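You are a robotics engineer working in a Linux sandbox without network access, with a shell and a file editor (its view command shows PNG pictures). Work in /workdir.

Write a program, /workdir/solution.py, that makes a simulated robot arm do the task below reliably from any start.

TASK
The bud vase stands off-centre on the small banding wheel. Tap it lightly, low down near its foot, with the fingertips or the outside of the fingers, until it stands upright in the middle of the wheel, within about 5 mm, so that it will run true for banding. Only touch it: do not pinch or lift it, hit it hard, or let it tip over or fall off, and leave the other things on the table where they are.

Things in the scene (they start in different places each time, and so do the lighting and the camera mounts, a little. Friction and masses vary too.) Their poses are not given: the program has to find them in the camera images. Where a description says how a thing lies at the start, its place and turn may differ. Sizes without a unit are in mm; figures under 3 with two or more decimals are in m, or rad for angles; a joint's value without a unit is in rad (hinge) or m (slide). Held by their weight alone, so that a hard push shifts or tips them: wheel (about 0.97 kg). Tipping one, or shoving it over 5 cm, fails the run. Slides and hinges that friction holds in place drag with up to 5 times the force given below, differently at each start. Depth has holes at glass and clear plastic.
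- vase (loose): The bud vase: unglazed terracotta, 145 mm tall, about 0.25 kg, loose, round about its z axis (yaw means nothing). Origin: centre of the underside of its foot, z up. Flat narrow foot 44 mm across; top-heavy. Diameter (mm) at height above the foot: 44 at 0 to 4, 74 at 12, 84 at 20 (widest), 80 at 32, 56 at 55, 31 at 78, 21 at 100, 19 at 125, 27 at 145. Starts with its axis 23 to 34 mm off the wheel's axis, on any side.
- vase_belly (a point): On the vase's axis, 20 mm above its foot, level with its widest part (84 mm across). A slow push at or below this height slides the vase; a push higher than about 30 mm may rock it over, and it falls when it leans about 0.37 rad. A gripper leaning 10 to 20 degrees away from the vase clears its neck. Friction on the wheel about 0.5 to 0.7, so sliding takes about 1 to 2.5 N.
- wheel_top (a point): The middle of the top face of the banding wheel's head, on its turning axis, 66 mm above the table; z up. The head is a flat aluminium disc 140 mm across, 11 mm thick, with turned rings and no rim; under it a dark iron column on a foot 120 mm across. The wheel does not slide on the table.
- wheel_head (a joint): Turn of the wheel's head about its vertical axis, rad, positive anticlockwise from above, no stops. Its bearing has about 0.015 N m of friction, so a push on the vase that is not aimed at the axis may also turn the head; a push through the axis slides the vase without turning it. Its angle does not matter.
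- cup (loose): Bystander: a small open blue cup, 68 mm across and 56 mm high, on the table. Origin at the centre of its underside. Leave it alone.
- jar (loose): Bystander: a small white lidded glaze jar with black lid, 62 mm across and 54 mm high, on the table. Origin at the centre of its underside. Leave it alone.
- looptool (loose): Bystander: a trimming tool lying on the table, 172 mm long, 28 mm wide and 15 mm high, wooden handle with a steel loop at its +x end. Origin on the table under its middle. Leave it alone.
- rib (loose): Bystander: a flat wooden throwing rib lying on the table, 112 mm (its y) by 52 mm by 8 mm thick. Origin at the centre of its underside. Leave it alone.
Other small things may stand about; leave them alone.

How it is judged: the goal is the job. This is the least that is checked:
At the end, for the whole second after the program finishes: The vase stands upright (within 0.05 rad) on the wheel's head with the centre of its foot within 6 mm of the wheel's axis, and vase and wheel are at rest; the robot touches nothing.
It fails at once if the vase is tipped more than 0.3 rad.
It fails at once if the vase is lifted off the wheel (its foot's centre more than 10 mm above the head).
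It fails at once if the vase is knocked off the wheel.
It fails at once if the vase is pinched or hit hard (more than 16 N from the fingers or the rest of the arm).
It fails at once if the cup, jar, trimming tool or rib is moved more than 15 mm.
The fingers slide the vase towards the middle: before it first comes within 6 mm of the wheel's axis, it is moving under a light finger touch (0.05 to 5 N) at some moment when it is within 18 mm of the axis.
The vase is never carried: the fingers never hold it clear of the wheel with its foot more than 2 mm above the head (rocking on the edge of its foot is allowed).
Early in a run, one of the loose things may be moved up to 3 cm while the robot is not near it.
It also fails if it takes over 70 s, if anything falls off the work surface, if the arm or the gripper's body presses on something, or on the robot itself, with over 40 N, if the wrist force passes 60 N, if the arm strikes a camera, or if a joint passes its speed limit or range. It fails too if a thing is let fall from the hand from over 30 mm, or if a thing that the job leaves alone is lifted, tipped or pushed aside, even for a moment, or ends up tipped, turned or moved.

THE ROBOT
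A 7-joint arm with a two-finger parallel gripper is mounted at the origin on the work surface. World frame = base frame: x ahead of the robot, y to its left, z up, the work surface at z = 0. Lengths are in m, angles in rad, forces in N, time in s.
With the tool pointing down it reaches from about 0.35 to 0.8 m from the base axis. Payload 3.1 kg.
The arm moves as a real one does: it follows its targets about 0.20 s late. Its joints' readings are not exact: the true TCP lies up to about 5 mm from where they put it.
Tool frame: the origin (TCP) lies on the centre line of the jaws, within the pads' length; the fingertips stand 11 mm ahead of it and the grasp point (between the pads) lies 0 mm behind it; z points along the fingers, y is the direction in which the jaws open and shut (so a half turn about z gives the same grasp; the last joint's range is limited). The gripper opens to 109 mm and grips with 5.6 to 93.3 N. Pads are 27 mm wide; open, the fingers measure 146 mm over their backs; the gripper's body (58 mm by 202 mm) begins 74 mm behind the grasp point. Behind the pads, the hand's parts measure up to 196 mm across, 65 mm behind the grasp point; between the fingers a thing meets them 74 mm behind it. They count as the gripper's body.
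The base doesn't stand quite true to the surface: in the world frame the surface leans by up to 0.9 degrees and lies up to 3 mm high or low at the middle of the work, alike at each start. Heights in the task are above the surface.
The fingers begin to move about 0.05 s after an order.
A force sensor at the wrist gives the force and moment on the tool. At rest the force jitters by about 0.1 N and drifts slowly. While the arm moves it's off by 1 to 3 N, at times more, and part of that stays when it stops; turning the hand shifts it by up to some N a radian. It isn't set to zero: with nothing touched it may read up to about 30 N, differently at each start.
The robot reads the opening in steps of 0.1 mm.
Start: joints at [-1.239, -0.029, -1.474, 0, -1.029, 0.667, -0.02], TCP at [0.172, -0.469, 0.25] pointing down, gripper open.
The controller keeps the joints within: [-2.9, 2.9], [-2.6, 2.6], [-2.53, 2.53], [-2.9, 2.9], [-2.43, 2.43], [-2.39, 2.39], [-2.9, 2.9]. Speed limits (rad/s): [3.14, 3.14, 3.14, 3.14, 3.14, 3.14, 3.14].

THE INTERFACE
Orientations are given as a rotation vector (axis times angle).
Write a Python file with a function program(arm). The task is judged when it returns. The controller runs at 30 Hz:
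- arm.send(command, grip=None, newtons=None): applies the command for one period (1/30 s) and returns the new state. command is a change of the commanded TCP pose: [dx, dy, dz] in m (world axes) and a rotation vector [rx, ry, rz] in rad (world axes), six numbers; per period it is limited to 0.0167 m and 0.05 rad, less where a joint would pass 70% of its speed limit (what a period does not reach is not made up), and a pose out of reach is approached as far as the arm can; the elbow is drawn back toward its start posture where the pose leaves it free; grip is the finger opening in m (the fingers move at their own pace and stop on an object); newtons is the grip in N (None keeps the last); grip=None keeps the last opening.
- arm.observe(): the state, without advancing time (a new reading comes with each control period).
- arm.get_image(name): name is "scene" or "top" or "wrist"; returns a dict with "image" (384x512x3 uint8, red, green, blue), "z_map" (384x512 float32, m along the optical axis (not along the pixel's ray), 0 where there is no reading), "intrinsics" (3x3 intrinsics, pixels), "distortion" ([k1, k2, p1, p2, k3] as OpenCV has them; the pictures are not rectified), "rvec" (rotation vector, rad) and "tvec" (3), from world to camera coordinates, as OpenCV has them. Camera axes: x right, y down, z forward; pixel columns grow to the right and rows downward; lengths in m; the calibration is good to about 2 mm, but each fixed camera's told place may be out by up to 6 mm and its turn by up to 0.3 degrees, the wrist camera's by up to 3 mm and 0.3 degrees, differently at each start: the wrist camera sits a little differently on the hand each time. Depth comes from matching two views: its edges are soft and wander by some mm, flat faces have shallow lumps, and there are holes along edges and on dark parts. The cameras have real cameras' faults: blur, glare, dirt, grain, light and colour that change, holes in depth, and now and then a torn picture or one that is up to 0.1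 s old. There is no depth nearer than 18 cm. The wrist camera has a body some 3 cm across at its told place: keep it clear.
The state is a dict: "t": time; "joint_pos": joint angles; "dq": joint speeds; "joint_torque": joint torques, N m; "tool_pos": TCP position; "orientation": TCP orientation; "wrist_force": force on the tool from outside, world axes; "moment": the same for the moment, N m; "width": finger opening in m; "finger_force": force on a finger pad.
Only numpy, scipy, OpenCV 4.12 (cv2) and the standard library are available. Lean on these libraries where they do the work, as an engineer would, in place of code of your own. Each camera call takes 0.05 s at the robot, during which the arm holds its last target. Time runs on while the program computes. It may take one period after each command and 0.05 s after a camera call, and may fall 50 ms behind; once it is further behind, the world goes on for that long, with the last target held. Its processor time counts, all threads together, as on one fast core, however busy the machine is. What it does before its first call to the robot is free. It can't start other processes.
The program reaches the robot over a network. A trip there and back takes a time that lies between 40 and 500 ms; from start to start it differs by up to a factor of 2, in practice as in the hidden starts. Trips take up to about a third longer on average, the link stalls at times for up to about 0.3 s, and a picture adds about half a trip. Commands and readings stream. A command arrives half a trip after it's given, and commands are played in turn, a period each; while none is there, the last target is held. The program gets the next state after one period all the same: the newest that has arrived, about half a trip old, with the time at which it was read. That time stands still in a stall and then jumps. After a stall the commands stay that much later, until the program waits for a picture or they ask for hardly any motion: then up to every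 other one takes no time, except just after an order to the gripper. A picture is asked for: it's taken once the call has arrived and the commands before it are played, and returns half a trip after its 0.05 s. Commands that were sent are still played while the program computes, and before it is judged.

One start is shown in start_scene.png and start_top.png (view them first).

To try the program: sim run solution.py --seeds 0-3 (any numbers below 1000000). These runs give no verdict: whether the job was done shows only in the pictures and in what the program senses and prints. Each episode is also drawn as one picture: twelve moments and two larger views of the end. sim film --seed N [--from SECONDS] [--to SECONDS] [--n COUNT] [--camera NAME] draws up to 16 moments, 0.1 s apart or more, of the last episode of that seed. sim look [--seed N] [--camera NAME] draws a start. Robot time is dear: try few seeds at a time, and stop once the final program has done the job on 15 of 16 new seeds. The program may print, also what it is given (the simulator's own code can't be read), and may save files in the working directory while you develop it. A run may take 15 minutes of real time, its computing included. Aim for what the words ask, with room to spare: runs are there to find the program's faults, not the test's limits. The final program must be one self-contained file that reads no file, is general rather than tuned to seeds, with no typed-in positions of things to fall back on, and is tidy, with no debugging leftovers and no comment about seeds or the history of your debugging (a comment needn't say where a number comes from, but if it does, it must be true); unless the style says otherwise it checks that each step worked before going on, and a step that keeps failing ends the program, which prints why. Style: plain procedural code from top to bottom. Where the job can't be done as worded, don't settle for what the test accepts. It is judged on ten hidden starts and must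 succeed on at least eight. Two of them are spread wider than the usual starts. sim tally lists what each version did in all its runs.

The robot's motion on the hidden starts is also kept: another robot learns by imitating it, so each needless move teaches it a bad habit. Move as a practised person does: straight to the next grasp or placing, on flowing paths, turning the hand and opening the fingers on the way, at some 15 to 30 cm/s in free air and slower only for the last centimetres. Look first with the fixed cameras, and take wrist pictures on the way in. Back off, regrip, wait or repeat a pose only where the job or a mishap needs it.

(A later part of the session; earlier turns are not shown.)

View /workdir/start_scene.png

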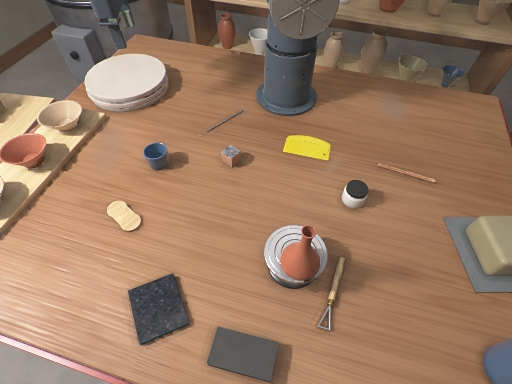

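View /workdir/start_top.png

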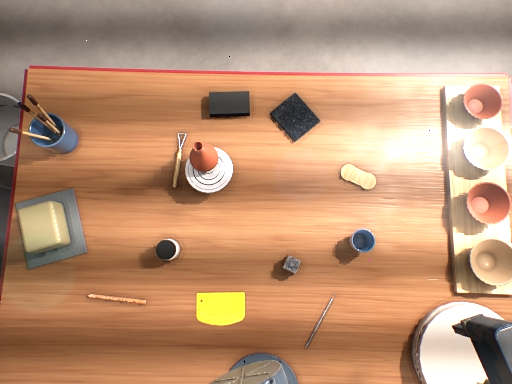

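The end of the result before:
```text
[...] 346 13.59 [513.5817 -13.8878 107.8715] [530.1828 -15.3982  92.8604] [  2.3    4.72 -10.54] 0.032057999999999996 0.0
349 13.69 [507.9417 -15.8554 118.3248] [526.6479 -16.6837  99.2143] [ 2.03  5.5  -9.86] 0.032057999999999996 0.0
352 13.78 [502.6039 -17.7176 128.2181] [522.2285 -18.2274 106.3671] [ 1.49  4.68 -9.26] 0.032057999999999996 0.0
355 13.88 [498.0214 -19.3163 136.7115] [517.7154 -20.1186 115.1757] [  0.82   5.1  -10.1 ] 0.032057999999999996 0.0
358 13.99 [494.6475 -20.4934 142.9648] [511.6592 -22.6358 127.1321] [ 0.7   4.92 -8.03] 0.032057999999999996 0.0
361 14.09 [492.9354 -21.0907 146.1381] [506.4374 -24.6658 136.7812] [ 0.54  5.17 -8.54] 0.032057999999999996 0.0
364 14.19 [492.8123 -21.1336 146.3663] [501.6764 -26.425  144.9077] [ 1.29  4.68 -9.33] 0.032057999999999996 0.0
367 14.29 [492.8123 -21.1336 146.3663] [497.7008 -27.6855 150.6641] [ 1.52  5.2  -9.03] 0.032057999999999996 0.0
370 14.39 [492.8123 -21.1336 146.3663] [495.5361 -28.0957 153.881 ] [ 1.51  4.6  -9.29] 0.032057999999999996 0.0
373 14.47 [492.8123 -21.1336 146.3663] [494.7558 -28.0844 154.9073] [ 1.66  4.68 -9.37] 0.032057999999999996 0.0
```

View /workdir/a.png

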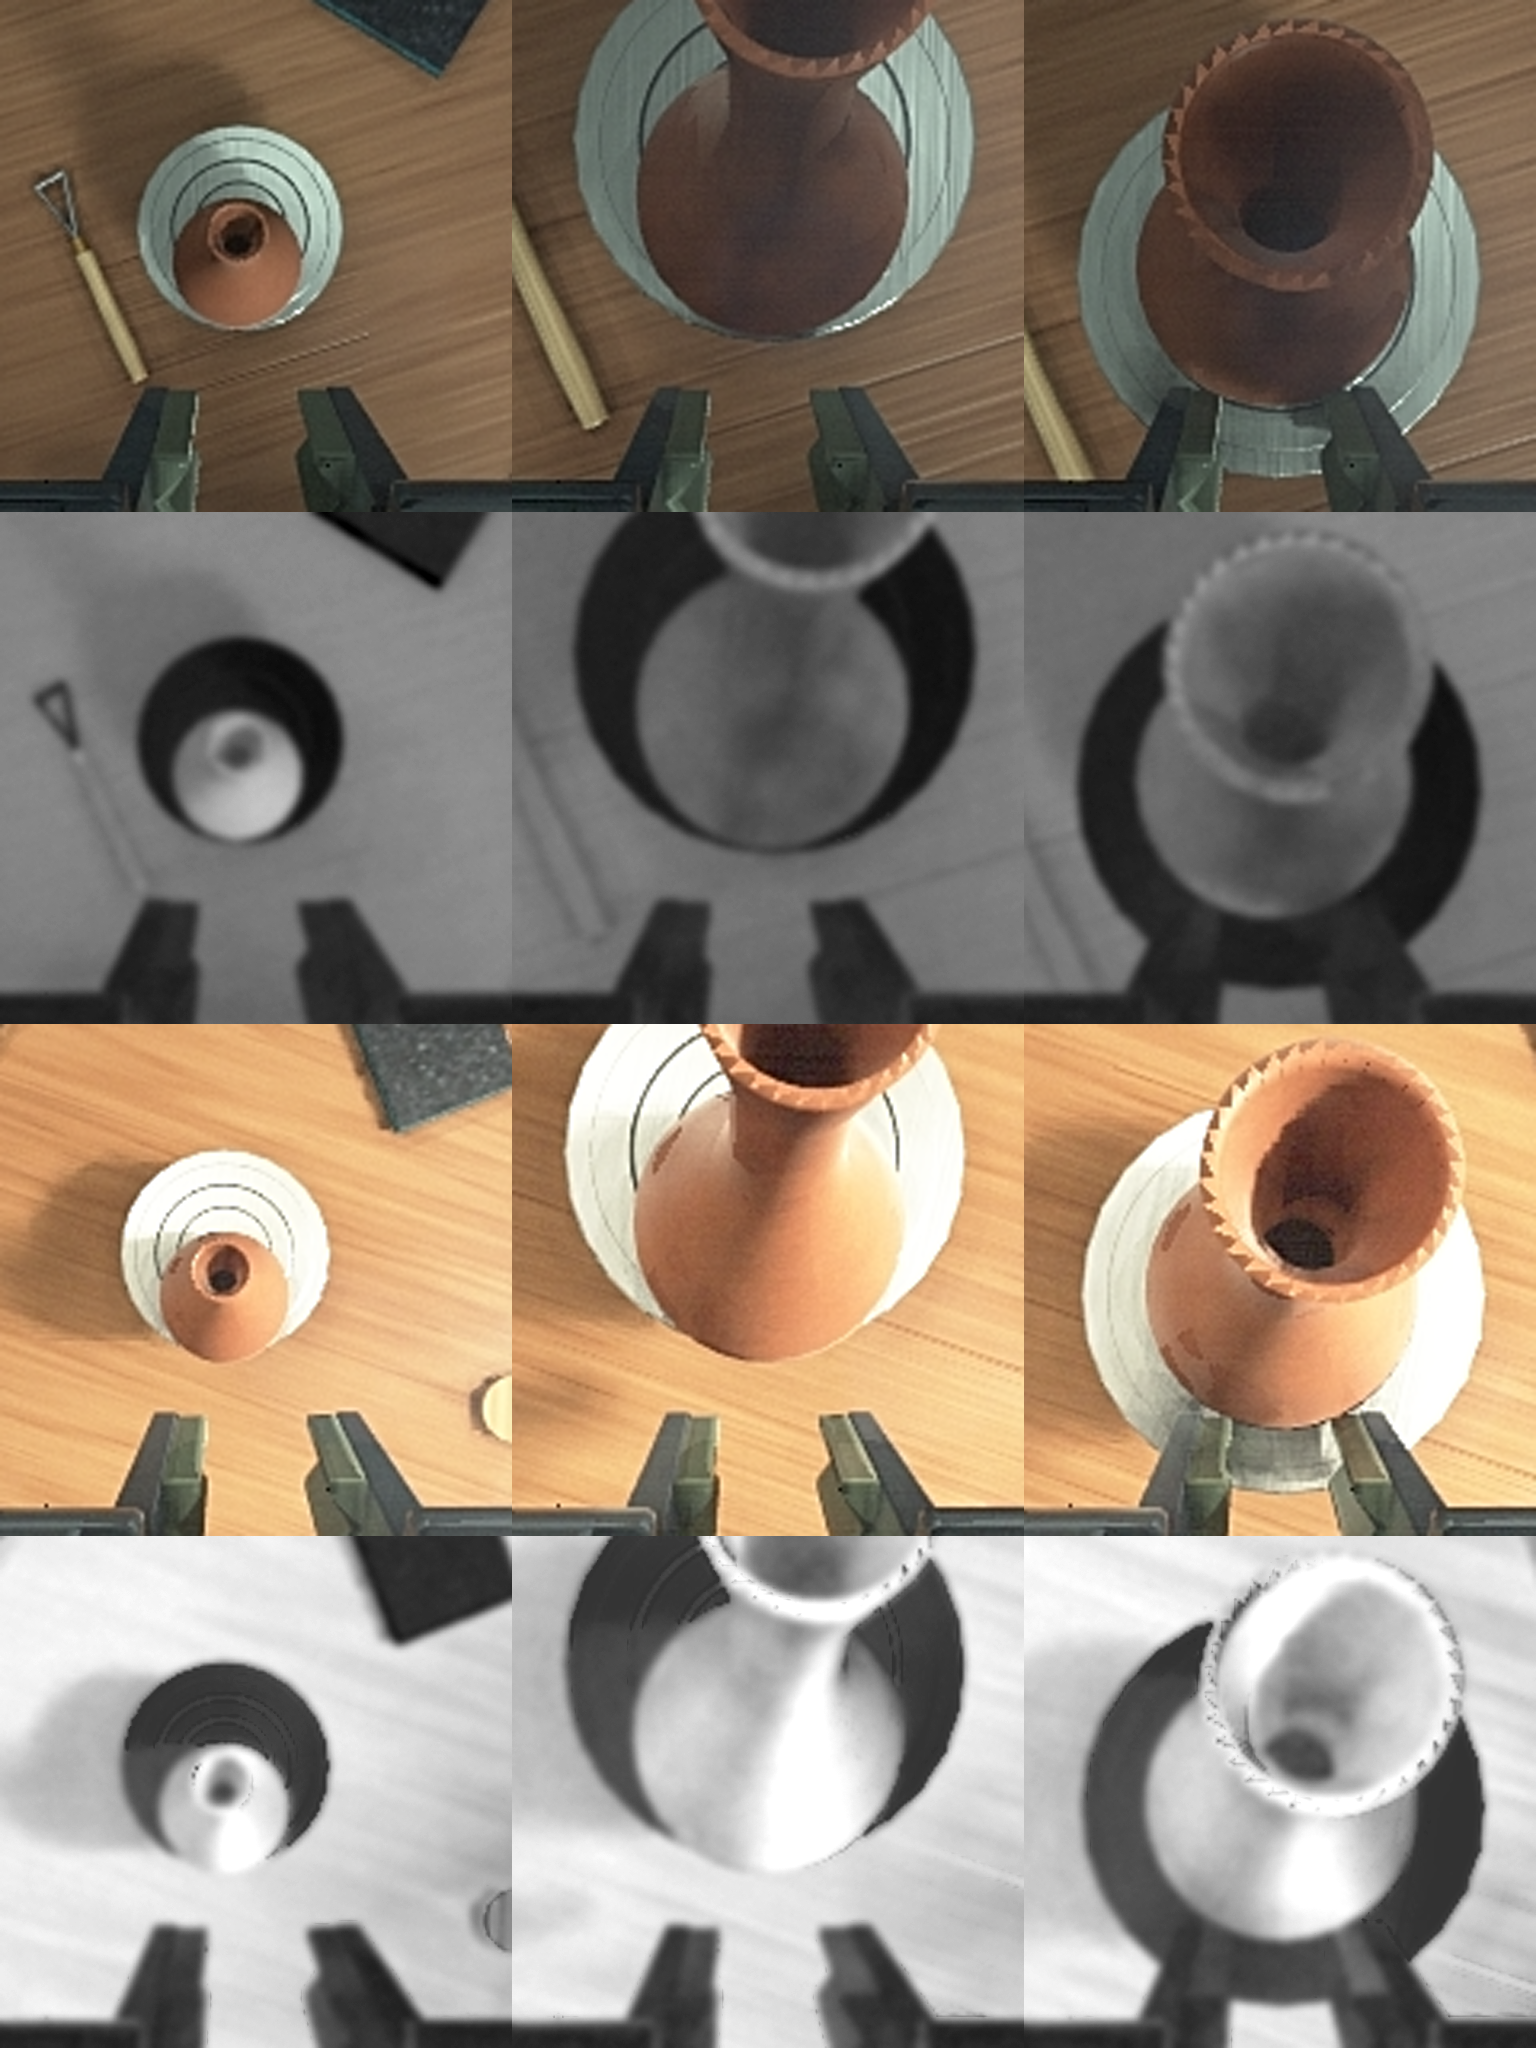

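```bash
cd /workdir; python3 - <<'E'
import pickle,numpy as np
np.set_printoptions(precision=4,suppress=True,linewidth=160)
for k in (4,5):
    log,pics=pickle.load(open(f"data/e{k}.pkl","rb"))
    print(pics[0][2]["t"],pics[0][2]["tool_pos"])
    c=np.cumsum([d[:3] for d,_ in log],0)
    for i in range(0,30,2): s=log[i][1];print(s["t"],c[i],s["tool_pos"],s["orientation"])
    print([round(s["finger_force"],2) for _,s in log[250:345:4]])
E
for s in $(seq 10 33); do sim look --seed $s --camera top; done | tail -3; ls pics
```

```text
0.1333 [ 0.1705 -0.4623  0.2393]
0.3083 [0.0001 0.0001 0.    ] [ 0.1706 -0.4624  0.2394] [-1.7884 -2.5619 -0.0222]
0.3583 [0.0006 0.0009 0.    ] [ 0.1706 -0.4624  0.2394] [-1.7884 -2.5619 -0.0222]
0.45 [0.0015 0.0024 0.0001] [ 0.1706 -0.4626  0.2396] [-1.7887 -2.5623 -0.0216]
0.5 [0.003  0.0046 0.0002] [ 0.1706 -0.4625  0.2395] [-1.7885 -2.562  -0.022 ]
0.5833 [0.0049 0.0076 0.0004] [ 0.1706 -0.4625  0.2396] [-1.7886 -2.5622 -0.0217]
0.65 [0.0072 0.0112 0.0006] [ 0.1711 -0.4626  0.2409] [-1.7886 -2.5649 -0.0192]
0.7083 [0.01   0.0155 0.0008] [ 0.1726 -0.4633  0.2433] [-1.7894 -2.5708 -0.0131]
0.775 [0.0131 0.0204 0.001 ] [ 0.1745 -0.4635  0.2465] [-1.7889 -2.5787 -0.0055]
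0.85 [0.0167 0.026  0.0013] [ 0.1768 -0.4615  0.2486] [1.784  2.5848 0.0002]
0.9083 [0.0206 0.0321 0.0016] [ 0.1788 -0.4585  0.2492] [ 1.7771  2.5878 -0.0014]
0.9833 [0.0249 0.0388 0.002 ] [ 0.1817 -0.454   0.2497] [ 1.7669  2.5926 -0.0036]
1.0333 [0.0296 0.046  0.0023] [ 0.184  -0.4506  0.25  ] [ 1.759   2.596  -0.0054]
1.0917 [0.0345 0.0537 0.0027] [ 0.1869 -0.4463  0.2505] [ 1.7489  2.6004 -0.0077]
1.1833 [0.0398 0.062  0.0032] [ 0.1921 -0.4385  0.2511] [ 1.731   2.6083 -0.0113]
1.25 [0.0454 0.0707 0.0036] [ 0.1963 -0.4321  0.2516] [ 1.7166  2.6146 -0.014 ]
[0.0, 0.0, 0.0, 0.41, 0.37, 0.38, 0.38, 0.38, 0.38, 0.38, 0.38, 0.38, 0.39, 0.39, 0.39, 0.39, 0.39, 0.38, 0.38, 0.38, 0.38, 0.38, 0.38, 0.1]
0.1583 [ 0.1706 -0.4624  0.2394]
0.3583 [0.0001 0.0001 0.    ] [ 0.1706 -0.4624  0.2394] [-1.7884 -2.5619 -0.0222]
0.4333 [0.0005 0.0006 0.    ] [ 0.1706 -0.4626  0.2396] [-1.7887 -2.5623 -0.0216]
0.4833 [0.0013 0.0017 0.0001] [ 0.1706 -0.4625  0.2396] [-1.7886 -2.5621 -0.0219]
0.5667 [0.0025 0.0033 0.0002] [ 0.1706 -0.4625  0.2395] [-1.7885 -2.5619 -0.0221]
0.6333 [0.0041 0.0055 0.0004] [ 0.1706 -0.4626  0.2396] [-1.7887 -2.5623 -0.0216]
0.6917 [0.0061 0.0081 0.0006] [ 0.1707 -0.4624  0.2401] [-1.7876 -2.5635 -0.0211]
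0.7167 [0.0084 0.0111 0.0008] [ 0.1709 -0.4625  0.2407] [-1.7871 -2.5652 -0.0199]
0.8167 [0.011  0.0147 0.0011] [ 0.1733 -0.4641  0.2448] [-1.7842 -2.5784 -0.0093]
0.8833 [0.014  0.0187 0.0013] [ 0.1751 -0.464   0.2475] [-1.7787 -2.588  -0.0032]
0.9583 [0.0173 0.0231 0.0016] [ 0.1773 -0.4626  0.2495] [ 1.7663  2.5947 -0.0019]
1.0333 [0.021  0.0279 0.002 ] [ 0.1795 -0.4597  0.25  ] [ 1.7511  2.6028 -0.004 ]
1.0833 [0.0249 0.0331 0.0024] [ 0.1812 -0.4572  0.2501] [ 1.7399  2.6094 -0.0048]
1.1667 [0.029  0.0386 0.0028] [ 0.1843 -0.4531  0.2505] [ 1.7184  2.6207 -0.0076]
1.225 [0.0335 0.0445 0.0032] [ 0.1869 -0.4498  0.2508] [ 1.7011  2.6296 -0.0098]
1.2833 [0.0382 0.0508 0.0036] [ 0.1897 -0.4461  0.2512] [ 1.682   2.6395 -0.012 ]
[0.0, 0.0, 0.18, 0.34, 0.33, 0.33, 0.32, 0.32, 0.32, 0.32, 0.32, 0.32, 0.32, 0.32, 0.32, 0.32, 0.32, 0.32, 0.32, 0.32, 0.32, 0.32, 0.32, 0.14]
picture: /workdir/pics/look_22.png
picture: /workdir/pics/look_23.png
picture: /workdir/pics/look_24.png
film_6_0.png
film_6_1.png
look_1.png
look_10.png
look_11.png
look_12.png
look_13.png
look_14.png
look_15.png
look_16.png
look_17.png
look_18.png
look_19.png
look_2.png
look_20.png
look_21.png
look_22.png
look_23.png
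look_24.png
look_3.png
look_4.png
look_5.png
look_6.png
look_7.png
look_8.png
look_9.png
```

```bash
cd /workdir; python3 - <<'E'
import cv2,numpy as np
ims=[cv2.imread(f"pics/look_{i}.png") for i in range(1,25)];print(ims[0].shape)
ims=[cv2.resize(i,(512,384))[60:330,110:400] for i in ims]
cv2.imwrite("a.png",np.vstack([np.hstack(ims[r*6:r*6+6]) for r in range(4)]))
E
```

View /workdir/a.png

```text
(384, 512, 3)
```

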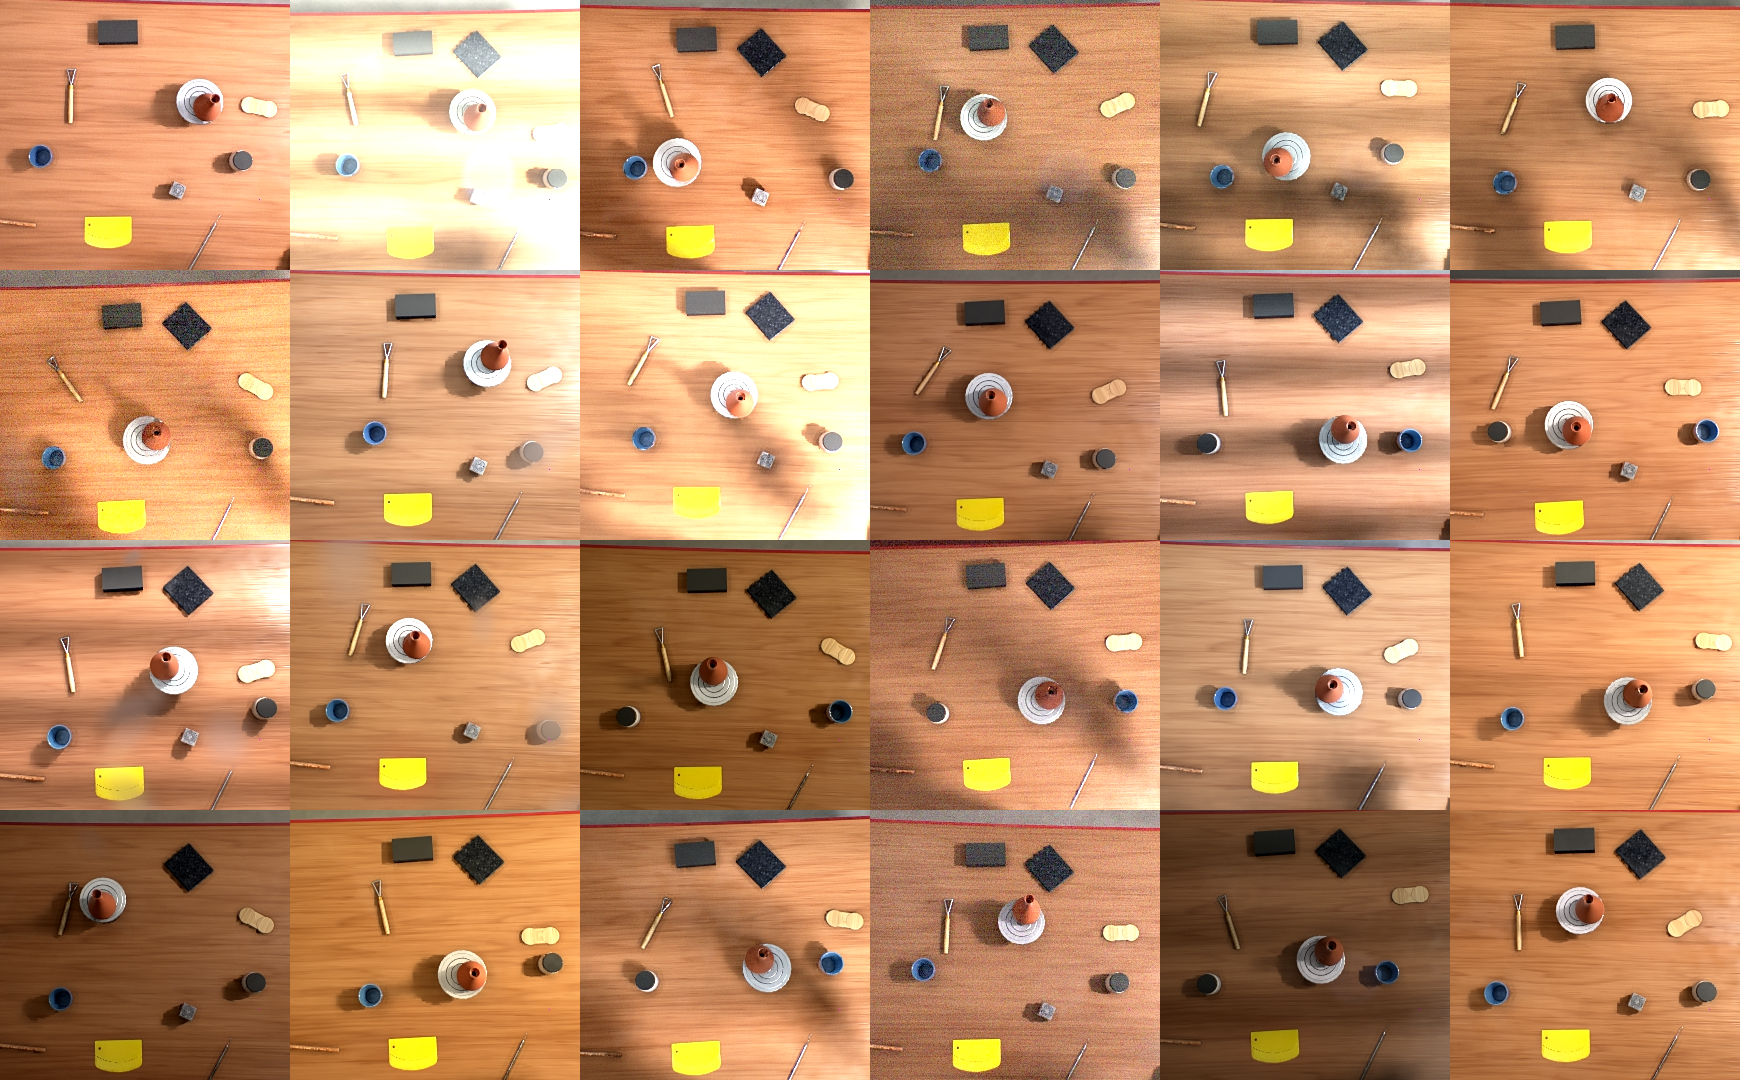

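```bash
cd /workdir; cat > solution.py <<'E'
"""Centre a bud vase on a banding wheel with light nudges of two fingertips.

A fixed camera finds the wheel and the vase. The hand comes over, takes a wrist
picture, drops in behind the vase and slides it by the belly towards the wheel's
axis. The fingertips are a little apart, both on the same side of the vase, so
that it cannot roll off them sideways. After each nudge the wrist camera
measures what is left.
"""
import cv2
import numpy as np
from scipy.optimize import least_squares
from scipy.spatial.transform import Rotation

# The things (m).
HEAD_RADIUS = 0.070
HEAD_HEIGHT = 0.066
BELLY_RADIUS = 0.042
VASE_HEIGHTS = np.array([0, 4, 12, 20, 32, 55, 78, 100, 125, 145]) / 1000
VASE_RADII = np.array([44, 44, 74, 84, 80, 56, 31, 21, 19, 27]) / 2000

# The robot (m, rad, s).
PERIOD = 1 / 30
PAD_HALF_WIDTH = 0.0135
TIP_AHEAD = 0.011
SHOULDER = np.array([0, 0, 0.366])
HAND_LENGTH = 0.36                # TCP to the last pitch joint, the "wrist"
WRIST_RANGE = (0.26, 0.835)       # comfortable distances from shoulder to wrist
MAX_TWIST = 2.7                   # hand's heading from straight outwards, within the last joint's range
HAND_ROW = 205                    # wrist pictures show the hand below this row

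# The motion (m, rad, s, N).
LEANS = np.radians(np.arange(15, 3, -1))
TIP_HEIGHT = 0.017                # fingertips' leading edge above the head
LOOK_HEIGHT = 0.190               # TCP above the head, clear of the vase's mouth
LOOK_BACK = 0.065                 # TCP behind the vase's axis for the look from above
RUN_UP = 0.012                    # slow, level travel before the touch
LEAVE = 0.010                     # what the first nudge leaves for the second
TRAVEL_SPEED = 0.27
TURN_SPEED = 1.35
NUDGE_SPEED = 0.03
ACCELERATION = 0.5
FORCE_LIMIT = 8.0
AIM = 0.0015                      # nudging stops when less than this can be gained
CENTRED = 0.004

UP = np.array([0.0, 0.0, 1.0])


def wrap(angle):
    return (angle + np.pi) % (2 * np.pi) - np.pi


def bearing(vector):
    return np.arctan2(vector[1], vector[0])


def level(heading):
    return np.array([np.cos(heading), np.sin(heading), 0.0])


def distances(points, centre):
    return np.linalg.norm(points - centre, axis=-1)


# ---------------------------------------------------------------- seeing

def rays(picture, pixels):
    """The camera's place, and the rays of unit depth through the pixels, in world axes."""
    to_camera = Rotation.from_rotvec(picture["rvec"]).as_matrix()
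    xy = cv2.undistortPoints(pixels.astype(np.float32)[:, None],
                             picture["intrinsics"], picture["distortion"])[:, 0]
    return -picture["tvec"] @ to_camera, np.c_[xy, np.ones(len(xy))] @ to_camera


def survey(picture, step):
    """Fit the table. Returns its frame (axes as columns, origin at the level of the
    wheel's head) and the depth points in that frame, or None."""
    rows, columns = np.nonzero(picture["z_map"][::step, ::step] > 0)
    if len(rows) < 1000:
        return None
    eye, ray = rays(picture, step * np.c_[columns, rows])
    points = eye + ray * picture["z_map"][step * rows, step * columns, None]
    points = points[np.all((points > [0.2, -0.42, -0.04]) & (points < [0.9, 0.42, 0.24]), axis=1)]
    sample = points[::1 + len(points) // 5000]
    design = np.c_[sample[:, :2], np.ones(len(sample))]
    plane = np.zeros(3)
    for tolerance in (0.03, 0.01, 0.005):
        flat = abs(sample[:, 2] - design @ plane) < tolerance
        if flat.sum() < 300:
            return None
        plane = np.linalg.lstsq(design[flat], sample[flat, 2], rcond=None)[0]
    axes = Rotation.from_rotvec([plane[1], -plane[0], 0]).as_matrix()
    origin = plane[2] * UP + HEAD_HEIGHT * axes[:, 2]
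    return axes, origin, (points - origin) @ axes


def find_by_depth(points):
    """Rough places of wheel and vase in the table's frame, or None."""
    cell = 0.005
    corner = points[:, :2].min(axis=0)
    index = ((points[:, :2] - corner) / cell).astype(int)
    radius = cell * np.hypot(*np.mgrid[-20:21, -20:21])
    height = points[:, 2]

    def share(chosen, window):
        grid = np.zeros(index.max(axis=0) + 1, np.float32)
        grid[tuple(index[chosen].T)] = 1
        return cv2.filter2D(grid, -1, window / window.sum(), borderType=cv2.BORDER_CONSTANT)

    # A disc at the head's height, free all round, with something tall on it.
    disc = radius < HEAD_RADIUS
    surround = (radius > HEAD_RADIUS + cell) & (radius < 0.1)
    score = share(abs(height) < 0.008, disc) - share(height > -0.008, surround) - share(height < -0.035, disc)
    score *= share(height > 0.06, disc) > 0.003
    if score.max() < 0.15:
        return None
    wheel = corner + cell * (np.array(np.unravel_index(score.argmax(), score.shape)) + 0.5)

    body = points[(distances(points[:, :2], wheel) < 0.11) & (height > 0.025)]
    if len(body) < 50:
        return None
    wall = np.interp(body[:, 2], VASE_HEIGHTS, VASE_RADII)
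    fit = least_squares(lambda axis: distances(body[:, :2], axis) - wall,
                        np.median(body[:, :2], axis=0), loss="soft_l1", f_scale=0.003)
    if np.median(abs(fit.fun)) > 0.004 or distances(fit.x, wheel) > HEAD_RADIUS:
        return None
    return wheel, fit.x


def red_edges(picture, axes, origin, wheel, last_row):
    """Edges near the wheel between grey (aluminium) and red (clay, wood), cast onto the
    head's plane. Returns the camera's place, the edge points and the way to the red side."""
    image = picture["image"][:last_row].astype(np.float32)
    redness = cv2.GaussianBlur(image[..., 0] - image[..., 2], (0, 0), 1.0)
    du, dv = cv2.Sobel(redness, cv2.CV_32F, 1, 0), cv2.Sobel(redness, cv2.CV_32F, 0, 1)
    rows, columns = np.nonzero(cv2.Canny(du.astype(np.int16), dv.astype(np.int16), 20, 35, L2gradient=True))
    if len(rows) == 0:
        return None
    pixels = np.c_[columns, rows]
    slope = np.c_[du[rows, columns], dv[rows, columns]]
    eye, ray = rays(picture, np.r_[pixels, pixels + slope / distances(slope, 0)[:, None]])
    eye, ray = (eye - origin) @ axes, ray @ axes
    edge, beside = np.split(eye[:2] - ray[:, :2] * eye[2] / ray[:, 2:], 2)
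    near = distances(edge, wheel) < HEAD_RADIUS + 0.012
    to_red = (beside - edge)[near]
    return eye, edge[near], to_red / distances(to_red, 0)[:, None]


def fit_outline(edge, outward, guess, shifts, scales, radii):
    """Fit the place of an outline that is the union of circles with the given radii and
    centres shifts + scales * place. Returns None if too little of it is seen."""
    def misfit(place, points):
        spokes = points[:, None] - (shifts + scales[:, None] * place)
        gaps = distances(spokes, 0) - radii
        nearest = np.arange(len(points)), gaps.argmin(axis=1)
        return gaps[nearest], spokes[nearest] / distances(spokes[nearest], 0)[:, None]

    estimate = np.r_[guess, 0.0]   # the place, and how much the outline looks swollen
    for gate in (0.010, 0.005, 0.0025):
        gap, normal = misfit(estimate[:2], edge)
        own = (abs(gap - estimate[2]) < gate) & (np.sum(normal * outward, axis=1) > 0.85)
        if own.sum() < 30:
            return None
        estimate = least_squares(lambda e: np.r_[misfit(e[:2], edge[own])[0] - e[2], 2 * e[2]], estimate,
                                 loss="soft_l1", f_scale=0.001, x_scale=0.001, ftol=1e-4).x
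    if np.linalg.eigvalsh(normal[own].T @ normal[own])[0] < 8:
        return None
    return estimate[:2]


def find_by_colour(picture, axes, origin, wheel, vase, last_row):
    """Exact places of wheel and vase in the table's frame from their outlines, or None."""
    edges = red_edges(picture, axes, origin, wheel, last_row)
    if edges is None:
        return None
    eye, edge, to_red = edges
    wheel = fit_outline(edge, to_red, wheel, np.zeros((1, 2)), np.ones(1), HEAD_RADIUS)
    if wheel is None:
        return None
    # Seen from the camera, each level of the vase covers a circle on the head's plane.
    heights = np.linspace(VASE_HEIGHTS[2], VASE_HEIGHTS[-1], 34)
    scales = eye[2] / (eye[2] - heights)
    on_head = distances(edge, wheel) < HEAD_RADIUS - 0.003
    vase = fit_outline(edge[on_head], -to_red[on_head], vase, np.outer(1 - scales, eye[:2]), scales,
                       scales * np.interp(heights, VASE_HEIGHTS, VASE_RADII))
    return None if vase is None else (wheel, vase)


def look(arm, cameras, expected=None):
    """World places of the middle of the wheel's head and of the vase's foot, from the first
    of the cameras that shows them, or None. Close up, where there is no depth on the vase,
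    the search starts from the expected places."""
    for camera in cameras:
        picture = arm.get_image(camera)
        table = survey(picture, 2 if camera == "wrist" else 1)
        if table is None:
            continue
        axes, origin, points = table
        rough = find_by_depth(points) if expected is None else ((np.array(expected) - origin) @ axes)[:, :2]
        if rough is None:
            continue
        found = find_by_colour(picture, axes, origin, *rough, HAND_ROW if camera == "wrist" else None)
        if found is None and camera != "wrist":
            found = rough
        if found is not None:
            return origin + np.array(found) @ axes[:, :2].T
    return None


# ---------------------------------------------------------------- moving

def hand(heading, lean):
    """Orientation with the camera's side facing the heading and the fingertips leading."""
    fingers = np.sin(lean) * level(heading) - np.cos(lean) * UP
    back = -np.cos(lean) * level(heading) - np.sin(lean) * UP
    return Rotation.from_matrix(np.c_[back, np.cross(fingers, back), fingers])


def lean_at(place, heading):
    """The largest lean that keeps the wrist within its comfortable range."""
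    for lean in LEANS:
        reach = distances(place - HAND_LENGTH * hand(heading, lean).apply(UP), SHOULDER)
        if WRIST_RANGE[0] < reach < WRIST_RANGE[1]:
            return lean
    return LEANS[-1]


def hand_heading(state):
    """The hand's heading, not wrapped: it counts the turn of the last joint."""
    rough = state["joint_pos"][0] - state["joint_pos"][6]
    return rough + wrap(bearing(Rotation.from_rotvec(state["orientation"]).apply([-1, 0, 0])) - rough)


def choose_heading(wheel, vase, present):
    """The heading nearest to the push that the last joint allows; near the end of its range
    the hand stays on the side it is on."""
    outwards = bearing(vase)
    twist = wrap(bearing(wheel - vase) - outwards)
    if abs(twist) > np.pi - 0.1 and twist * (present - outwards) < 0:
        twist = -twist
    return outwards + np.clip(twist, -MAX_TWIST, MAX_TWIST)


def curve(*controls):
    """Points along the Bezier curve with the given control points."""
    u = np.linspace(0, 1, 60)[:, None, None]
    points = np.array(controls)[None]
    while points.shape[1] > 1:
        points = (1 - u) * points[:, :-1] + u * points[:, 1:]
    return points[:, 0]


def glide(arm, path, slow_path=None, heading=None, lean=None, grip=None):
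    """Move briskly along path, turning to the heading and lean on the way, then on along
    slow_path at nudging speed, and come to rest. Returns False if the hand met something hard."""
    state = arm.observe()
    start = Rotation.from_rotvec(state["orientation"])
    turn, tilt = 0.0, np.zeros(3)
    if heading is not None:
        turn = heading - hand_heading(state)
        tilt = (start.inv() * hand(heading - turn, lean)).as_rotvec()
    slow_path = np.empty((0, 3)) if slow_path is None else slow_path
    points = np.r_[path, slow_path]
    progress = np.r_[np.linspace(0, 1, len(path)), np.ones(len(slow_path))]
    speed = np.r_[np.full(len(path), TRAVEL_SPEED), np.full(len(slow_path), NUDGE_SPEED)]

    # Time the path. Turning counts as distance, so that one speed limit covers both.
    turning = np.diff(progress) * np.hypot(turn, np.linalg.norm(tilt)) * TRAVEL_SPEED / TURN_SPEED
    lengths = np.maximum(distances(points[1:], points[:-1]), turning) + 1e-9
    along = np.r_[0, np.cumsum(lengths)]
    speed[[0, -1]] = 0
    speed = np.sqrt(np.min(speed ** 2 + 2 * ACCELERATION * abs(along[:, None] - along), axis=1))
    times = np.r_[0, np.cumsum(2 * lengths / (speed[1:] + speed[:-1]))]
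    ticks = np.linspace(0, times[-1], int(times[-1] / PERIOD) + 2)
    places = np.column_stack([np.interp(ticks, times, column) for column in points.T])
    done = np.interp(ticks, times, progress)[:, None]
    poses = Rotation.from_rotvec(done * turn * UP) * start * Rotation.from_rotvec(done * tilt)
    commands = np.c_[np.diff(places, axis=0), (poses[1:] * poses[:-1].inv()).as_rotvec()]

    free_force = state["wrist_force"]
    for tick, command in enumerate(np.r_[commands, np.zeros((30, 6))]):
        state = arm.send(command, grip=grip)
        if len(slow_path) and distances(state["wrist_force"], free_force) > FORCE_LIMIT:
            return False
        if tick > len(commands) + 3 and np.max(abs(state["dq"])) < 0.04:
            break
    return True


def come_over(arm, vase, heading, opening):
    """Travel, above the vase's mouth, to the place behind it from which the wrist camera looks."""
    here = arm.observe()["tool_pos"]
    there = vase - LOOK_BACK * level(heading) + LOOK_HEIGHT * UP
    middle = (here + there) / 2
    if distances(here, there) > 0.3:   # swing wide of the robot's own column
        middle[:2] *= max(1, 0.42 / np.linalg.norm(middle[:2]))
    glide(arm, curve(here, middle, there), heading=heading, lean=lean_at(there, heading), grip=opening)


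def nudge_home(arm, wheel, vase, heading, opening):
    """Drop in behind the vase and nudge it to the wheel's axis, measuring after each nudge."""
    forward = level(heading)
    offset = distances(wheel, vase)
    push = (wheel - vase) / offset
    lean = lean_at(vase - 0.08 * forward + 0.03 * UP, heading)
    tip = hand(heading, lean).apply([-PAD_HALF_WIDTH, 0, TIP_AHEAD])
    # From the TCP to the vase's foot while both fingertips touch the belly.
    seat = tip + np.sqrt(BELLY_RADIUS ** 2 - (opening / 2) ** 2) * forward - TIP_HEIGHT * UP
    touch = vase - seat
    ready = touch - RUN_UP * forward
    behind = ready - 0.02 * forward
    end = wheel - seat - min(LEAVE, offset / 2) * push
    descent = curve(arm.observe()["tool_pos"], behind + 0.08 * UP, behind, ready)
    gentle = glide(arm, descent, np.r_[curve(ready, touch), curve(touch, end)], heading, lean)

    spread = np.arcsin(opening / 2 / BELLY_RADIUS)   # the fingertips can push this far to either side
    for _ in range(4):
        if not gentle:
            print("The hand met something hard; backing off.")
            return
        seen = look(arm, ["wrist"] * 3, (wheel, arm.observe()["tool_pos"] + seat))
        if seen is None:
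            print("The vase cannot be made out close up; backing off.")
            return
        wheel, vase = seen
        push = level(heading + np.clip(wrap(bearing(wheel - vase) - heading), -spread, spread))
        gain = (wheel - vase) @ push
        print(f"Nudged to {1000 * distances(wheel, vase):.1f} mm from the axis.")
        if gain < AIM:
            return
        here = arm.observe()["tool_pos"]
        seat = vase - here
        gentle = glide(arm, here[None], curve(here, here + gain * push))


def withdraw(arm, wheel, heading):
    """Back away from the belly and rise to the height for looking."""
    here = arm.observe()["tool_pos"]
    behind = here - 0.025 * level(heading)
    there = np.r_[(here - 0.015 * level(heading))[:2], wheel[2] + LOOK_HEIGHT]
    glide(arm, curve(here, behind, behind + 0.08 * UP, there), heading=heading, lean=lean_at(there, heading))


def finger_opening(wheel, vase, heading):
    """Fingertips far enough apart that the push lies well between them."""
    askew = abs(wrap(bearing(wheel - vase) - heading))
    return 2 * BELLY_RADIUS * np.sin(np.clip(askew + 0.2, 0.4, 0.65))


def program(arm):
    seen = look(arm, ["top", "scene"] * 2)
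    if seen is None:
        print("Stopped: the fixed cameras show no wheel with a vase on it.")
        return
    wheel, vase = seen

    for _ in range(4):
        heading = choose_heading(wheel, vase, hand_heading(arm.observe()))
        opening = finger_opening(wheel, vase, heading)
        come_over(arm, vase, heading, opening)
        seen = look(arm, ["wrist"] * 3)
        if seen is None:
            print("Stopped: the wrist camera does not show the vase on the wheel.")
            return
        wheel, vase = seen
        print(f"The vase is {1000 * distances(wheel, vase):.1f} mm from the axis.")

        planned, heading = heading, choose_heading(wheel, vase, heading)
        if distances(wheel, vase) > CENTRED:
            if abs(heading - planned) > 0.6:
                print("The vase is not where it was; going round to its other side.")
                continue
            nudge_home(arm, wheel, vase, heading, opening)
            withdraw(arm, wheel, heading)
            seen = look(arm, ["wrist"] * 3)
            if seen is None:
                print("Stopped: after the nudges the vase is not seen upright on the wheel.")
                return
            wheel, vase = seen
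        if distances(wheel, vase) <= CENTRED:
            print(f"Done: the vase stands {1000 * distances(wheel, vase):.1f} mm from the wheel's axis.")
            return
    print(f"Stopped: after four tries the vase is still {1000 * distances(wheel, vase):.1f} mm from the axis.")
E
cat > wrap.txt <<'E'

import pickle as _pk
_prog=program
class _A:
    def __init__(s,a): s.a=a;s.log=[];s.pics=[]
    def observe(s): return s.a.observe()
    def send(s,c,grip=None,newtons=None):
        r=s.a.send(c,grip=grip,newtons=newtons);s.log.append((np.array(c),r));return r
    def get_image(s,n):
        p=s.a.get_image(n);s.pics.append((n,p,s.a.observe(),len(s.log)));return p
_look=look
_looks=[]
def look(arm,cams,expected=None):
    r=_look(arm,cams,expected);_looks.append((len(arm.pics)-1,expected,r));return r
def program(arm):
    a=_A(arm)
    try:_prog(a)
    finally:
        for i in range(15):a.send(np.zeros(6))
        a.get_image("top");a.get_image("scene")
        key="%05d"%(abs(a.pics[0][1]["tvec"].sum())*1e6%1e5)
        print("key",key)
        _pk.dump((a.log,a.pics,_looks),open(f"/workdir/data/r{key}.pkl","wb"))
E
cat > off.py <<'E'
import pickle,numpy as np,time,cv2,solution as S
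np.set_printoptions(precision=1,suppress=True,linewidth=160)
class A:
    def __init__(s,p):s.p=p
    def get_image(s,n):return s.p
for k in range(4):
    s,o=pickle.load(open(f"data/p{k}.pkl","rb"))
    for n,p in o:
        if n=="wrist":continue
        t=time.process_time();r=S.look(A(p),[n]);t=time.process_time()-t
        ax,og,pts=S.survey(p,1);ro=S.find_by_depth(pts)
        print(k,n,r[0]*1e3,(r[1]-r[0])*1e3,"rough",(ro[1]-ro[0])*1e3,round(t,3))
for k in (4,5):
    log,pics=pickle.load(open(f"data/e{k}.pkl","rb"));j=0
    for n,p,s,i in pics:
        ex=None
        if n=="wrist":
            j+=1
            if j==3: ex=last
            if j in(4,5): ex=(last[0],s["tool_pos"]+S.level(S.hand_heading(s))*.054-[0,0,.026])
        t=time.process_time();r=S.look(A(p),[n],ex);t=time.process_time()-t
        if r is None: print(k,n,None);continue
        if n=="wrist":last=r
        h=S.hand_heading(s);d=r[1]-s["tool_pos"]
        print(k,n,r[0]*1e3,(r[1]-r[0])*1e3,"seat",np.array([d@S.level(h),d@S.level(h+np.pi/2),d[2]])*1e3,round(t,3))
E
OMP_NUM_THREADS=1 python3 off.py
```

```text
0 top [ 432.3 -109.7   67.1] [-21.  -19.9   0.1] rough [-20.8 -19.1] 0.29
0 scene [ 422.9 -108.9   59.6] [-22.4 -18.6   0.1] rough [-21.  -14.8] 0.122
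0 top [ 432.4 -110.    67. ] [-21.3 -19.8   0.1] rough [-20.  -18.3] 0.126
0 scene [ 423.  -108.8   59.6] [-22.4 -18.8   0.1] rough [-21.3 -15.3] 0.124
1 top [556.  -84.7  73.9] [21.4 10.2 -0.1] rough [16.5  5.8] 0.183
1 scene [556.6 -82.   63.5] [21.4 11.1 -0.1] rough [25.6 11.3] 0.13
1 top [556.  -84.6  73.7] [21.7 10.1 -0.1] rough [16.8 11.2] 0.123
1 scene [556.6 -81.9  63.5] [21.4 11.3 -0.1] rough [26.  11.7] 0.131
2 top [646.9 103.1  63.3] [-21.5   9.6  -0. ] rough [-27.6   8.1] 0.129
2 scene [653.3  94.5  59. ] [-23.3   9.6  -0.1] rough [-22.3  11. ] 0.13
2 top [647.1 103.1  63.1] [-21.9   9.5   0. ] rough [-30.9   4.8] 0.155
2 scene [653.3  94.5  59. ] [-23.5   9.6  -0.1] rough [-22.   10.9] 0.126
3 top [591.1  -0.1  64.2] [-27.8  -9.5   0.1] rough [-33.9 -12.9] 0.127
3 scene [583.6  -1.2  71.5] [-29.2  -9.9   0.2] rough [-27.7 -10. ] 0.126
3 top [591.1  -0.1  64.1] [-27.7  -9.6   0.1] rough [-32.8  -8.3] 0.123
3 scene [583.5  -1.2  71.4] [-29.4 -10.4   0.2] rough [-27.5  -9.7] 0.125
4 top [646.9 103.1  63.3] [-21.5   9.6  -0. ] seat [-383.   625.2 -176. ] 0.25
4 wrist [648.4  97.9  57.3] [-23.    9.    0.1] seat [  72.9    2.5 -222.7] 0.072
4 wrist [648.8  97.5  57.5] [-22.7   9.    0.1] seat [  73.9    0.9 -128.3] 0.077
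4 wrist [649.3  96.9  58. ] [-23.4   9.2   0.1] seat [ 72.6  -1.9 -25.9] 0.056
4 scene None
4 wrist [650.1  96.9  58.2] [-8.4  5.2  0. ] seat [ 50.5   1.3 -24.7] 0.041
4 scene None
4 wrist [649.8  97.   58.2] [ 0.4  2.3 -0. ] seat [ 50.5   1.2 -24.8] 0.038
4 wrist [649.3  97.2  57.8] [ 1.   2.2 -0. ] seat [ 90.8   1.4 -94.5] 0.078
4 top None
4 scene None
5 top [591.1  -0.1  64.2] [-27.8  -9.5   0.1] seat [-289.6  524.8 -175.1] 0.377
5 wrist [581.8   0.9  60.6] [-28.6  -9.8   0.3] seat [  66.3   11.2 -219.3] 0.069
5 wrist [581.9   0.3  60.6] [-28.4 -10.    0.3] seat [  69.4    4.7 -126.8] 0.079
5 wrist [582.5  -0.3  60.5] [-29.  -10.1   0.3] seat [ 71.5  -1.  -26.4] 0.051
5 scene None
5 wrist [583.   -0.4  60.7] [-11.   -1.6   0.1] seat [ 50.9  -0.9 -25.7] 0.047
5 scene None
5 wrist [582.8  -0.4  60.7] [-2.   1.4  0. ] seat [ 51.1  -1.  -25.8] 0.044
5 wrist [582.5   0.3  60.5] [-2.   1.1  0. ] seat [ 91.1  -0.7 -95.3] 0.08
5 top [591.3   0.3  64.4] [-1.5  1.1 -0. ] seat [ 99.8  -3.7 -91.9] 0.116
5 scene [583.9  -1.2  71.5] [-1.5  1.6 -0. ] seat [ 92.4  -2.  -84.9] 0.125
```

```bash
cd /workdir; sed -i 's/^PAD_HALF_WIDTH = 0.0135/TIP_HALF_WIDTH = 0.010/; s/-PAD_HALF_WIDTH/-TIP_HALF_WIDTH/' solution.py
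cat > ik.py <<'E'
import numpy as np,solution as S,io,contextlib,sys
from scipy.spatial.transform import Rotation as Rot
from multiprocessing import Pool
import cv2
np.set_printoptions(precision=2,suppress=True,linewidth=160)
Z,Y=np.array([0,0,1.]),np.array([0,1.,0]);AX=[Z,Y,-Y,Z,-Y,Y,Z]
OFF=[[0,0,.366],[0,.017,0],[0,0,.2961],[0,0,.2144],[0,-.007,.2144],[0,0,.1345],[0,0,.3605]]
Q0=np.array([-1.239,-0.029,-1.474,0,-1.029,0.667,-0.02]);LIM=np.array([2.9,2.6,2.53,2.9,2.43,2.39,2.9])
def fk(q):
    R=np.eye(3);p=np.zeros(3);ps=[];a=[]
    for i in range(7):
        p=p+R@OFF[i];ps.append(p);a.append(R@AX[i]);R=R@cv2.Rodrigues(AX[i]*q[i])[0]
    a=np.array(a);return p,R,np.r_[np.cross(a,p-np.array(ps)).T,a.T],ps
class Arm:
    def __init__(s,k):s.q=Q0.copy();s.p,s.R,*_=fk(s.q);s.Q=[s.q];s.err=0;s.k=k;s.rmin=9
    def observe(s):
        p,R,*_=fk(s.q);return dict(tool_pos=p,orientation=Rot.from_matrix(R).as_rotvec(),joint_pos=s.q,dq=np.zeros(7),wrist_force=np.zeros(3),finger_force=0,t=0)
    def send(s,c,grip=None):
        assert np.linalg.norm(c[:3])<.0167 and np.linalg.norm(c[3:])<.05,c
        s.p=s.p+c[:3];s.R=cv2.Rodrigues(c[3:].copy())[0]@s.R
        for it in range(3):
            p,R,J,ps=fk(s.q);e=np.r_[s.p-p,Rot.from_matrix(s.R@R.T).as_rotvec()]
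            Ji=J.T@np.linalg.inv(J@J.T+1e-5*np.eye(6))
            s.q=s.q+Ji@e+(it==0)*s.k*(np.eye(7)-Ji@J)@(Q0-s.q)
        s.err=max(s.err,np.linalg.norm(e[:3]));s.Q.append(s.q);s.rmin=min(s.rmin,np.hypot(*ps[5][:2]));return s.observe()
def one(a):
    w,ang,k=a;w=np.array([*w,.06]);v=w-.034*S.level(S.bearing(w)+ang);arm=Arm(k);st={"v":v}
    def look(arm,c,ex=None):
        if ex is not None: st["v"]=w+1e-4
        return np.array([w,st["v"]])
    S.look=look
    with contextlib.redirect_stdout(io.StringIO()):S.program(arm)
    Q=np.array(arm.Q)
    return f"{w[:2]} {ang:5.2f} k={k} margin {(LIM-abs(Q).max(0))} v {abs(np.diff(Q,axis=0)).max()*30:.2f} err {arm.err*1e3:.1f} rmin {arm.rmin:.2f} T {len(Q)/30:.1f}"
if __name__=="__main__":
    jobs=[(w,a,k) for k in (0.03,) for w in [(.39,0),(.42,.18),(.42,-.18),(.55,0),(.66,.17),(.70,-.2)] for a in (-3.0,-2.7,-1.6,-.6,0,.6,1.6,2.7,3.0)]
    with Pool(4) as P: print("\n".join(P.map(one,jobs)))
    print(fk(Q0)[0])
E
OMP_NUM_THREADS=1 python3 ik.py
```

```text
[0.39 0.  ] -3.00 k=0.03 margin [1.66 2.25 0.79 2.74 1.27 1.48 0.07] v 1.50 err 0.0 rmin 0.40 T 6.8
[0.39 0.  ] -2.70 k=0.03 margin [1.66 2.25 0.78 2.74 1.27 1.48 0.07] v 1.48 err 0.0 rmin 0.39 T 6.9
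[0.39 0.  ] -1.60 k=0.03 margin [1.66 2.08 0.58 2.66 1.2  1.7  0.76] v 1.09 err 0.0 rmin 0.34 T 6.9
[0.39 0.  ] -0.60 k=0.03 margin [1.66 1.74 0.14 2.66 1.04 1.72 1.76] v 1.26 err 0.0 rmin 0.25 T 6.7
[0.39 0.  ]  0.00 k=0.03 margin [1.66 1.55 0.17 2.85 0.94 1.72 2.63] v 0.94 err 0.0 rmin 0.20 T 6.5
[0.39 0.  ]  0.60 k=0.03 margin [1.66 1.74 0.15 2.65 1.03 1.72 1.67] v 0.81 err 0.0 rmin 0.25 T 6.3
[0.39 0.  ]  1.60 k=0.03 margin [1.66 2.21 0.61 2.67 1.24 1.72 0.72] v 1.06 err 0.0 rmin 0.38 T 6.8
[0.39 0.  ]  2.70 k=0.03 margin [1.66 2.27 0.82 2.74 1.28 1.49 0.04] v 1.08 err 0.0 rmin 0.41 T 7.5
[0.39 0.  ]  3.00 k=0.03 margin [1.66 2.27 0.81 2.74 1.27 1.49 0.04] v 1.06 err 0.0 rmin 0.41 T 7.6
[0.42 0.18] -3.00 k=0.03 margin [1.66 2.08 0.73 2.74 1.23 1.36 0.09] v 1.21 err 0.0 rmin 0.37 T 7.6
[0.42 0.18] -2.70 k=0.03 margin [1.66 2.08 0.73 2.74 1.23 1.37 0.09] v 1.20 err 0.0 rmin 0.37 T 7.6
[0.42 0.18] -1.60 k=0.03 margin [1.66 2.04 0.64 2.65 1.17 1.65 0.82] v 0.95 err 0.0 rmin 0.33 T 7.6
[0.42 0.18] -0.60 k=0.03 margin [1.66 1.83 0.26 2.67 1.09 1.72 1.83] v 1.05 err 0.0 rmin 0.27 T 7.3
[0.42 0.18]  0.00 k=0.03 margin [1.66 1.74 0.16 2.86 1.07 1.72 2.66] v 0.87 err 0.0 rmin 0.25 T 7.0
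[0.42 0.18]  0.60 k=0.03 margin [1.66 1.92 0.28 2.66 1.13 1.72 1.76] v 0.59 err 0.0 rmin 0.30 T 6.9
[0.42 0.18]  1.60 k=0.03 margin [1.66 2.16 0.72 2.66 1.23 1.67 0.79] v 0.89 err 0.0 rmin 0.37 T 7.1
[0.42 0.18]  2.70 k=0.03 margin [1.66 2.08 0.76 2.73 1.24 1.38 0.06] v 0.96 err 0.0 rmin 0.38 T 7.8
[0.42 0.18]  3.00 k=0.03 margin [1.66 2.08 0.75 2.73 1.24 1.38 0.06] v 0.95 err 0.0 rmin 0.38 T 7.9
[ 0.42 -0.18] -3.00 k=0.03 margin [1.66 2.08 0.93 2.74 1.36 1.37 0.09] v 1.90 err 0.0 rmin 0.45 T 6.3
[ 0.42 -0.18] -2.70 k=0.03 margin [1.66 2.08 0.92 2.74 1.36 1.38 0.09] v 1.87 err 0.0 rmin 0.45 T 6.3
[ 0.42 -0.18] -1.60 k=0.03 margin [1.66 2.24 0.77 2.65 1.28 1.66 0.82] v 1.29 err 0.0 rmin 0.39 T 6.4
[ 0.42 -0.18] -0.60 k=0.03 margin [1.66 1.96 0.26 2.67 1.19 1.72 1.83] v 1.03 err 0.0 rmin 0.31 T 6.2
[ 0.42 -0.18]  0.00 k=0.03 margin [1.66 1.74 0.16 2.88 1.11 1.72 2.79] v 0.70 err 0.0 rmin 0.25 T 6.0
[ 0.42 -0.18]  0.60 k=0.03 margin [1.66 1.96 0.28 2.66 1.17 1.72 1.76] v 0.90 err 0.0 rmin 0.31 T 5.8
[ 0.42 -0.18]  1.60 k=0.03 margin [1.66 2.37 0.79 2.66 1.34 1.67 0.79] v 1.18 err 0.0 rmin 0.44 T 6.5
[ 0.42 -0.18]  2.70 k=0.03 margin [1.66 2.08 0.95 2.74 1.37 1.38 0.06] v 1.17 err 0.0 rmin 0.47 T 7.2
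[ 0.42 -0.18]  3.00 k=0.03 margin [1.66 2.08 0.95 2.74 1.37 1.38 0.06] v 1.15 err 0.0 rmin 0.46 T 7.3
[0.55 0.  ] -3.00 k=0.03 margin [1.66 1.8  0.86 2.74 1.32 1.13 0.11] v 1.32 err 0.0 rmin 0.43 T 7.2
[0.55 0.  ] -2.70 k=0.03 margin [1.66 1.8  0.86 2.74 1.32 1.14 0.11] v 1.31 err 0.0 rmin 0.43 T 7.2
[0.55 0.  ] -1.60 k=0.03 margin [1.66 2.21 0.75 2.65 1.27 1.56 0.89] v 0.96 err 0.0 rmin 0.38 T 7.2
[0.55 0.  ] -0.60 k=0.03 margin [1.66 2.09 0.49 2.68 1.24 1.72 1.92] v 0.82 err 0.0 rmin 0.35 T 6.9
[0.55 0.  ]  0.00 k=0.03 margin [1.66 2.05 0.36 2.89 1.23 1.72 2.82] v 0.67 err 0.0 rmin 0.34 T 6.7
[0.55 0.  ]  0.60 k=0.03 margin [1.66 2.14 0.51 2.67 1.26 1.72 1.86] v 0.54 err 0.0 rmin 0.37 T 6.5
[0.55 0.  ]  1.60 k=0.03 margin [1.66 2.23 0.86 2.65 1.33 1.57 0.86] v 0.95 err 0.0 rmin 0.43 T 6.8
[0.55 0.  ]  2.70 k=0.03 margin [1.66 1.8  0.9  2.73 1.34 1.15 0.08] v 0.99 err 0.0 rmin 0.44 T 7.5
[0.55 0.  ]  3.00 k=0.03 margin [1.66 1.8  0.9  2.73 1.34 1.14 0.08] v 0.98 err 0.0 rmin 0.44 T 7.6
[0.66 0.17] -3.00 k=0.03 margin [1.66 1.51 0.87 2.84 1.3  0.89 0.15] v 1.08 err 0.0 rmin 0.43 T 8.0
[0.66 0.17] -2.70 k=0.03 margin [1.66 1.51 0.86 2.84 1.3  0.89 0.15] v 1.07 err 0.0 rmin 0.42 T 8.0
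[0.66 0.17] -1.60 k=0.03 margin [1.66 1.88 0.73 2.64 1.24 1.32 0.98] v 0.84 err 0.0 rmin 0.37 T 7.9
[0.66 0.17] -0.60 k=0.03 margin [1.66 2.14 0.7  2.69 1.24 1.72 2.  ] v 0.77 err 0.0 rmin 0.36 T 7.6
[0.66 0.17]  0.00 k=0.03 margin [1.66 2.14 0.7  2.88 1.25 1.72 2.81] v 0.68 err 0.0 rmin 0.36 T 7.4
[0.66 0.17]  0.60 k=0.03 margin [1.66 2.19 0.74 2.68 1.27 1.72 1.96] v 0.59 err 0.0 rmin 0.38 T 7.3
[0.66 0.17]  1.60 k=0.03 margin [1.66 1.87 0.84 2.64 1.32 1.34 0.96] v 0.94 err 0.0 rmin 0.42 T 7.4
[0.66 0.17]  2.70 k=0.03 margin [1.66 1.51 0.91 2.84 1.33 0.89 0.13] v 1.08 err 0.0 rmin 0.44 T 7.8
[0.66 0.17]  3.00 k=0.03 margin [1.66 1.51 0.9  2.85 1.32 0.89 0.13] v 1.09 err 0.0 rmin 0.44 T 7.8
[ 0.7 -0.2] -3.00 k=0.03 margin [ 1.66 -0.85 -0.67  2.72 -0.75 -0.75  0.1 ] v 143.51 err 1054.9 rmin 0.15 T 7.1
[ 0.7 -0.2] -2.70 k=0.03 margin [ 1.66  0.33  1.05  2.86  1.4  -0.43  0.16] v 48.59 err 593.8 rmin 0.28 T 7.1
[ 0.7 -0.2] -1.60 k=0.03 margin [1.66 1.72 0.96 2.64 1.38 1.18 1.01] v 0.95 err 0.0 rmin 0.47 T 7.1
[ 0.7 -0.2] -0.60 k=0.03 margin [1.66 2.22 0.91 2.69 1.37 1.72 2.02] v 0.63 err 0.0 rmin 0.45 T 6.8
[ 0.7 -0.2]  0.00 k=0.03 margin [1.66 2.32 0.85 2.89 1.37 1.72 2.85] v 0.56 err 0.0 rmin 0.45 T 6.6
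[ 0.7 -0.2]  0.60 k=0.03 margin [1.66 2.21 0.96 2.69 1.39 1.72 1.98] v 0.58 err 0.0 rmin 0.47 T 6.5
[ 0.7 -0.2]  1.60 k=0.03 margin [1.66 1.72 1.03 2.64 1.4  1.18 0.99] v 1.06 err 0.0 rmin 0.49 T 6.6
[ 0.7 -0.2]  2.70 k=0.03 margin [ -50.36  -35.48  -43.46  -58.9   -56.48  -60.34 -137.48] v 1417.67 err 1950.2 rmin 0.02 T 11.4
[ 0.7 -0.2]  3.00 k=0.03 margin [-205.07 -130.76 -114.85 -142.57 -173.56 -228.73 -128.19] v 5912.13 err 1930.7 rmin 0.01 T 49.5
[ 0.17 -0.47  0.25]
```

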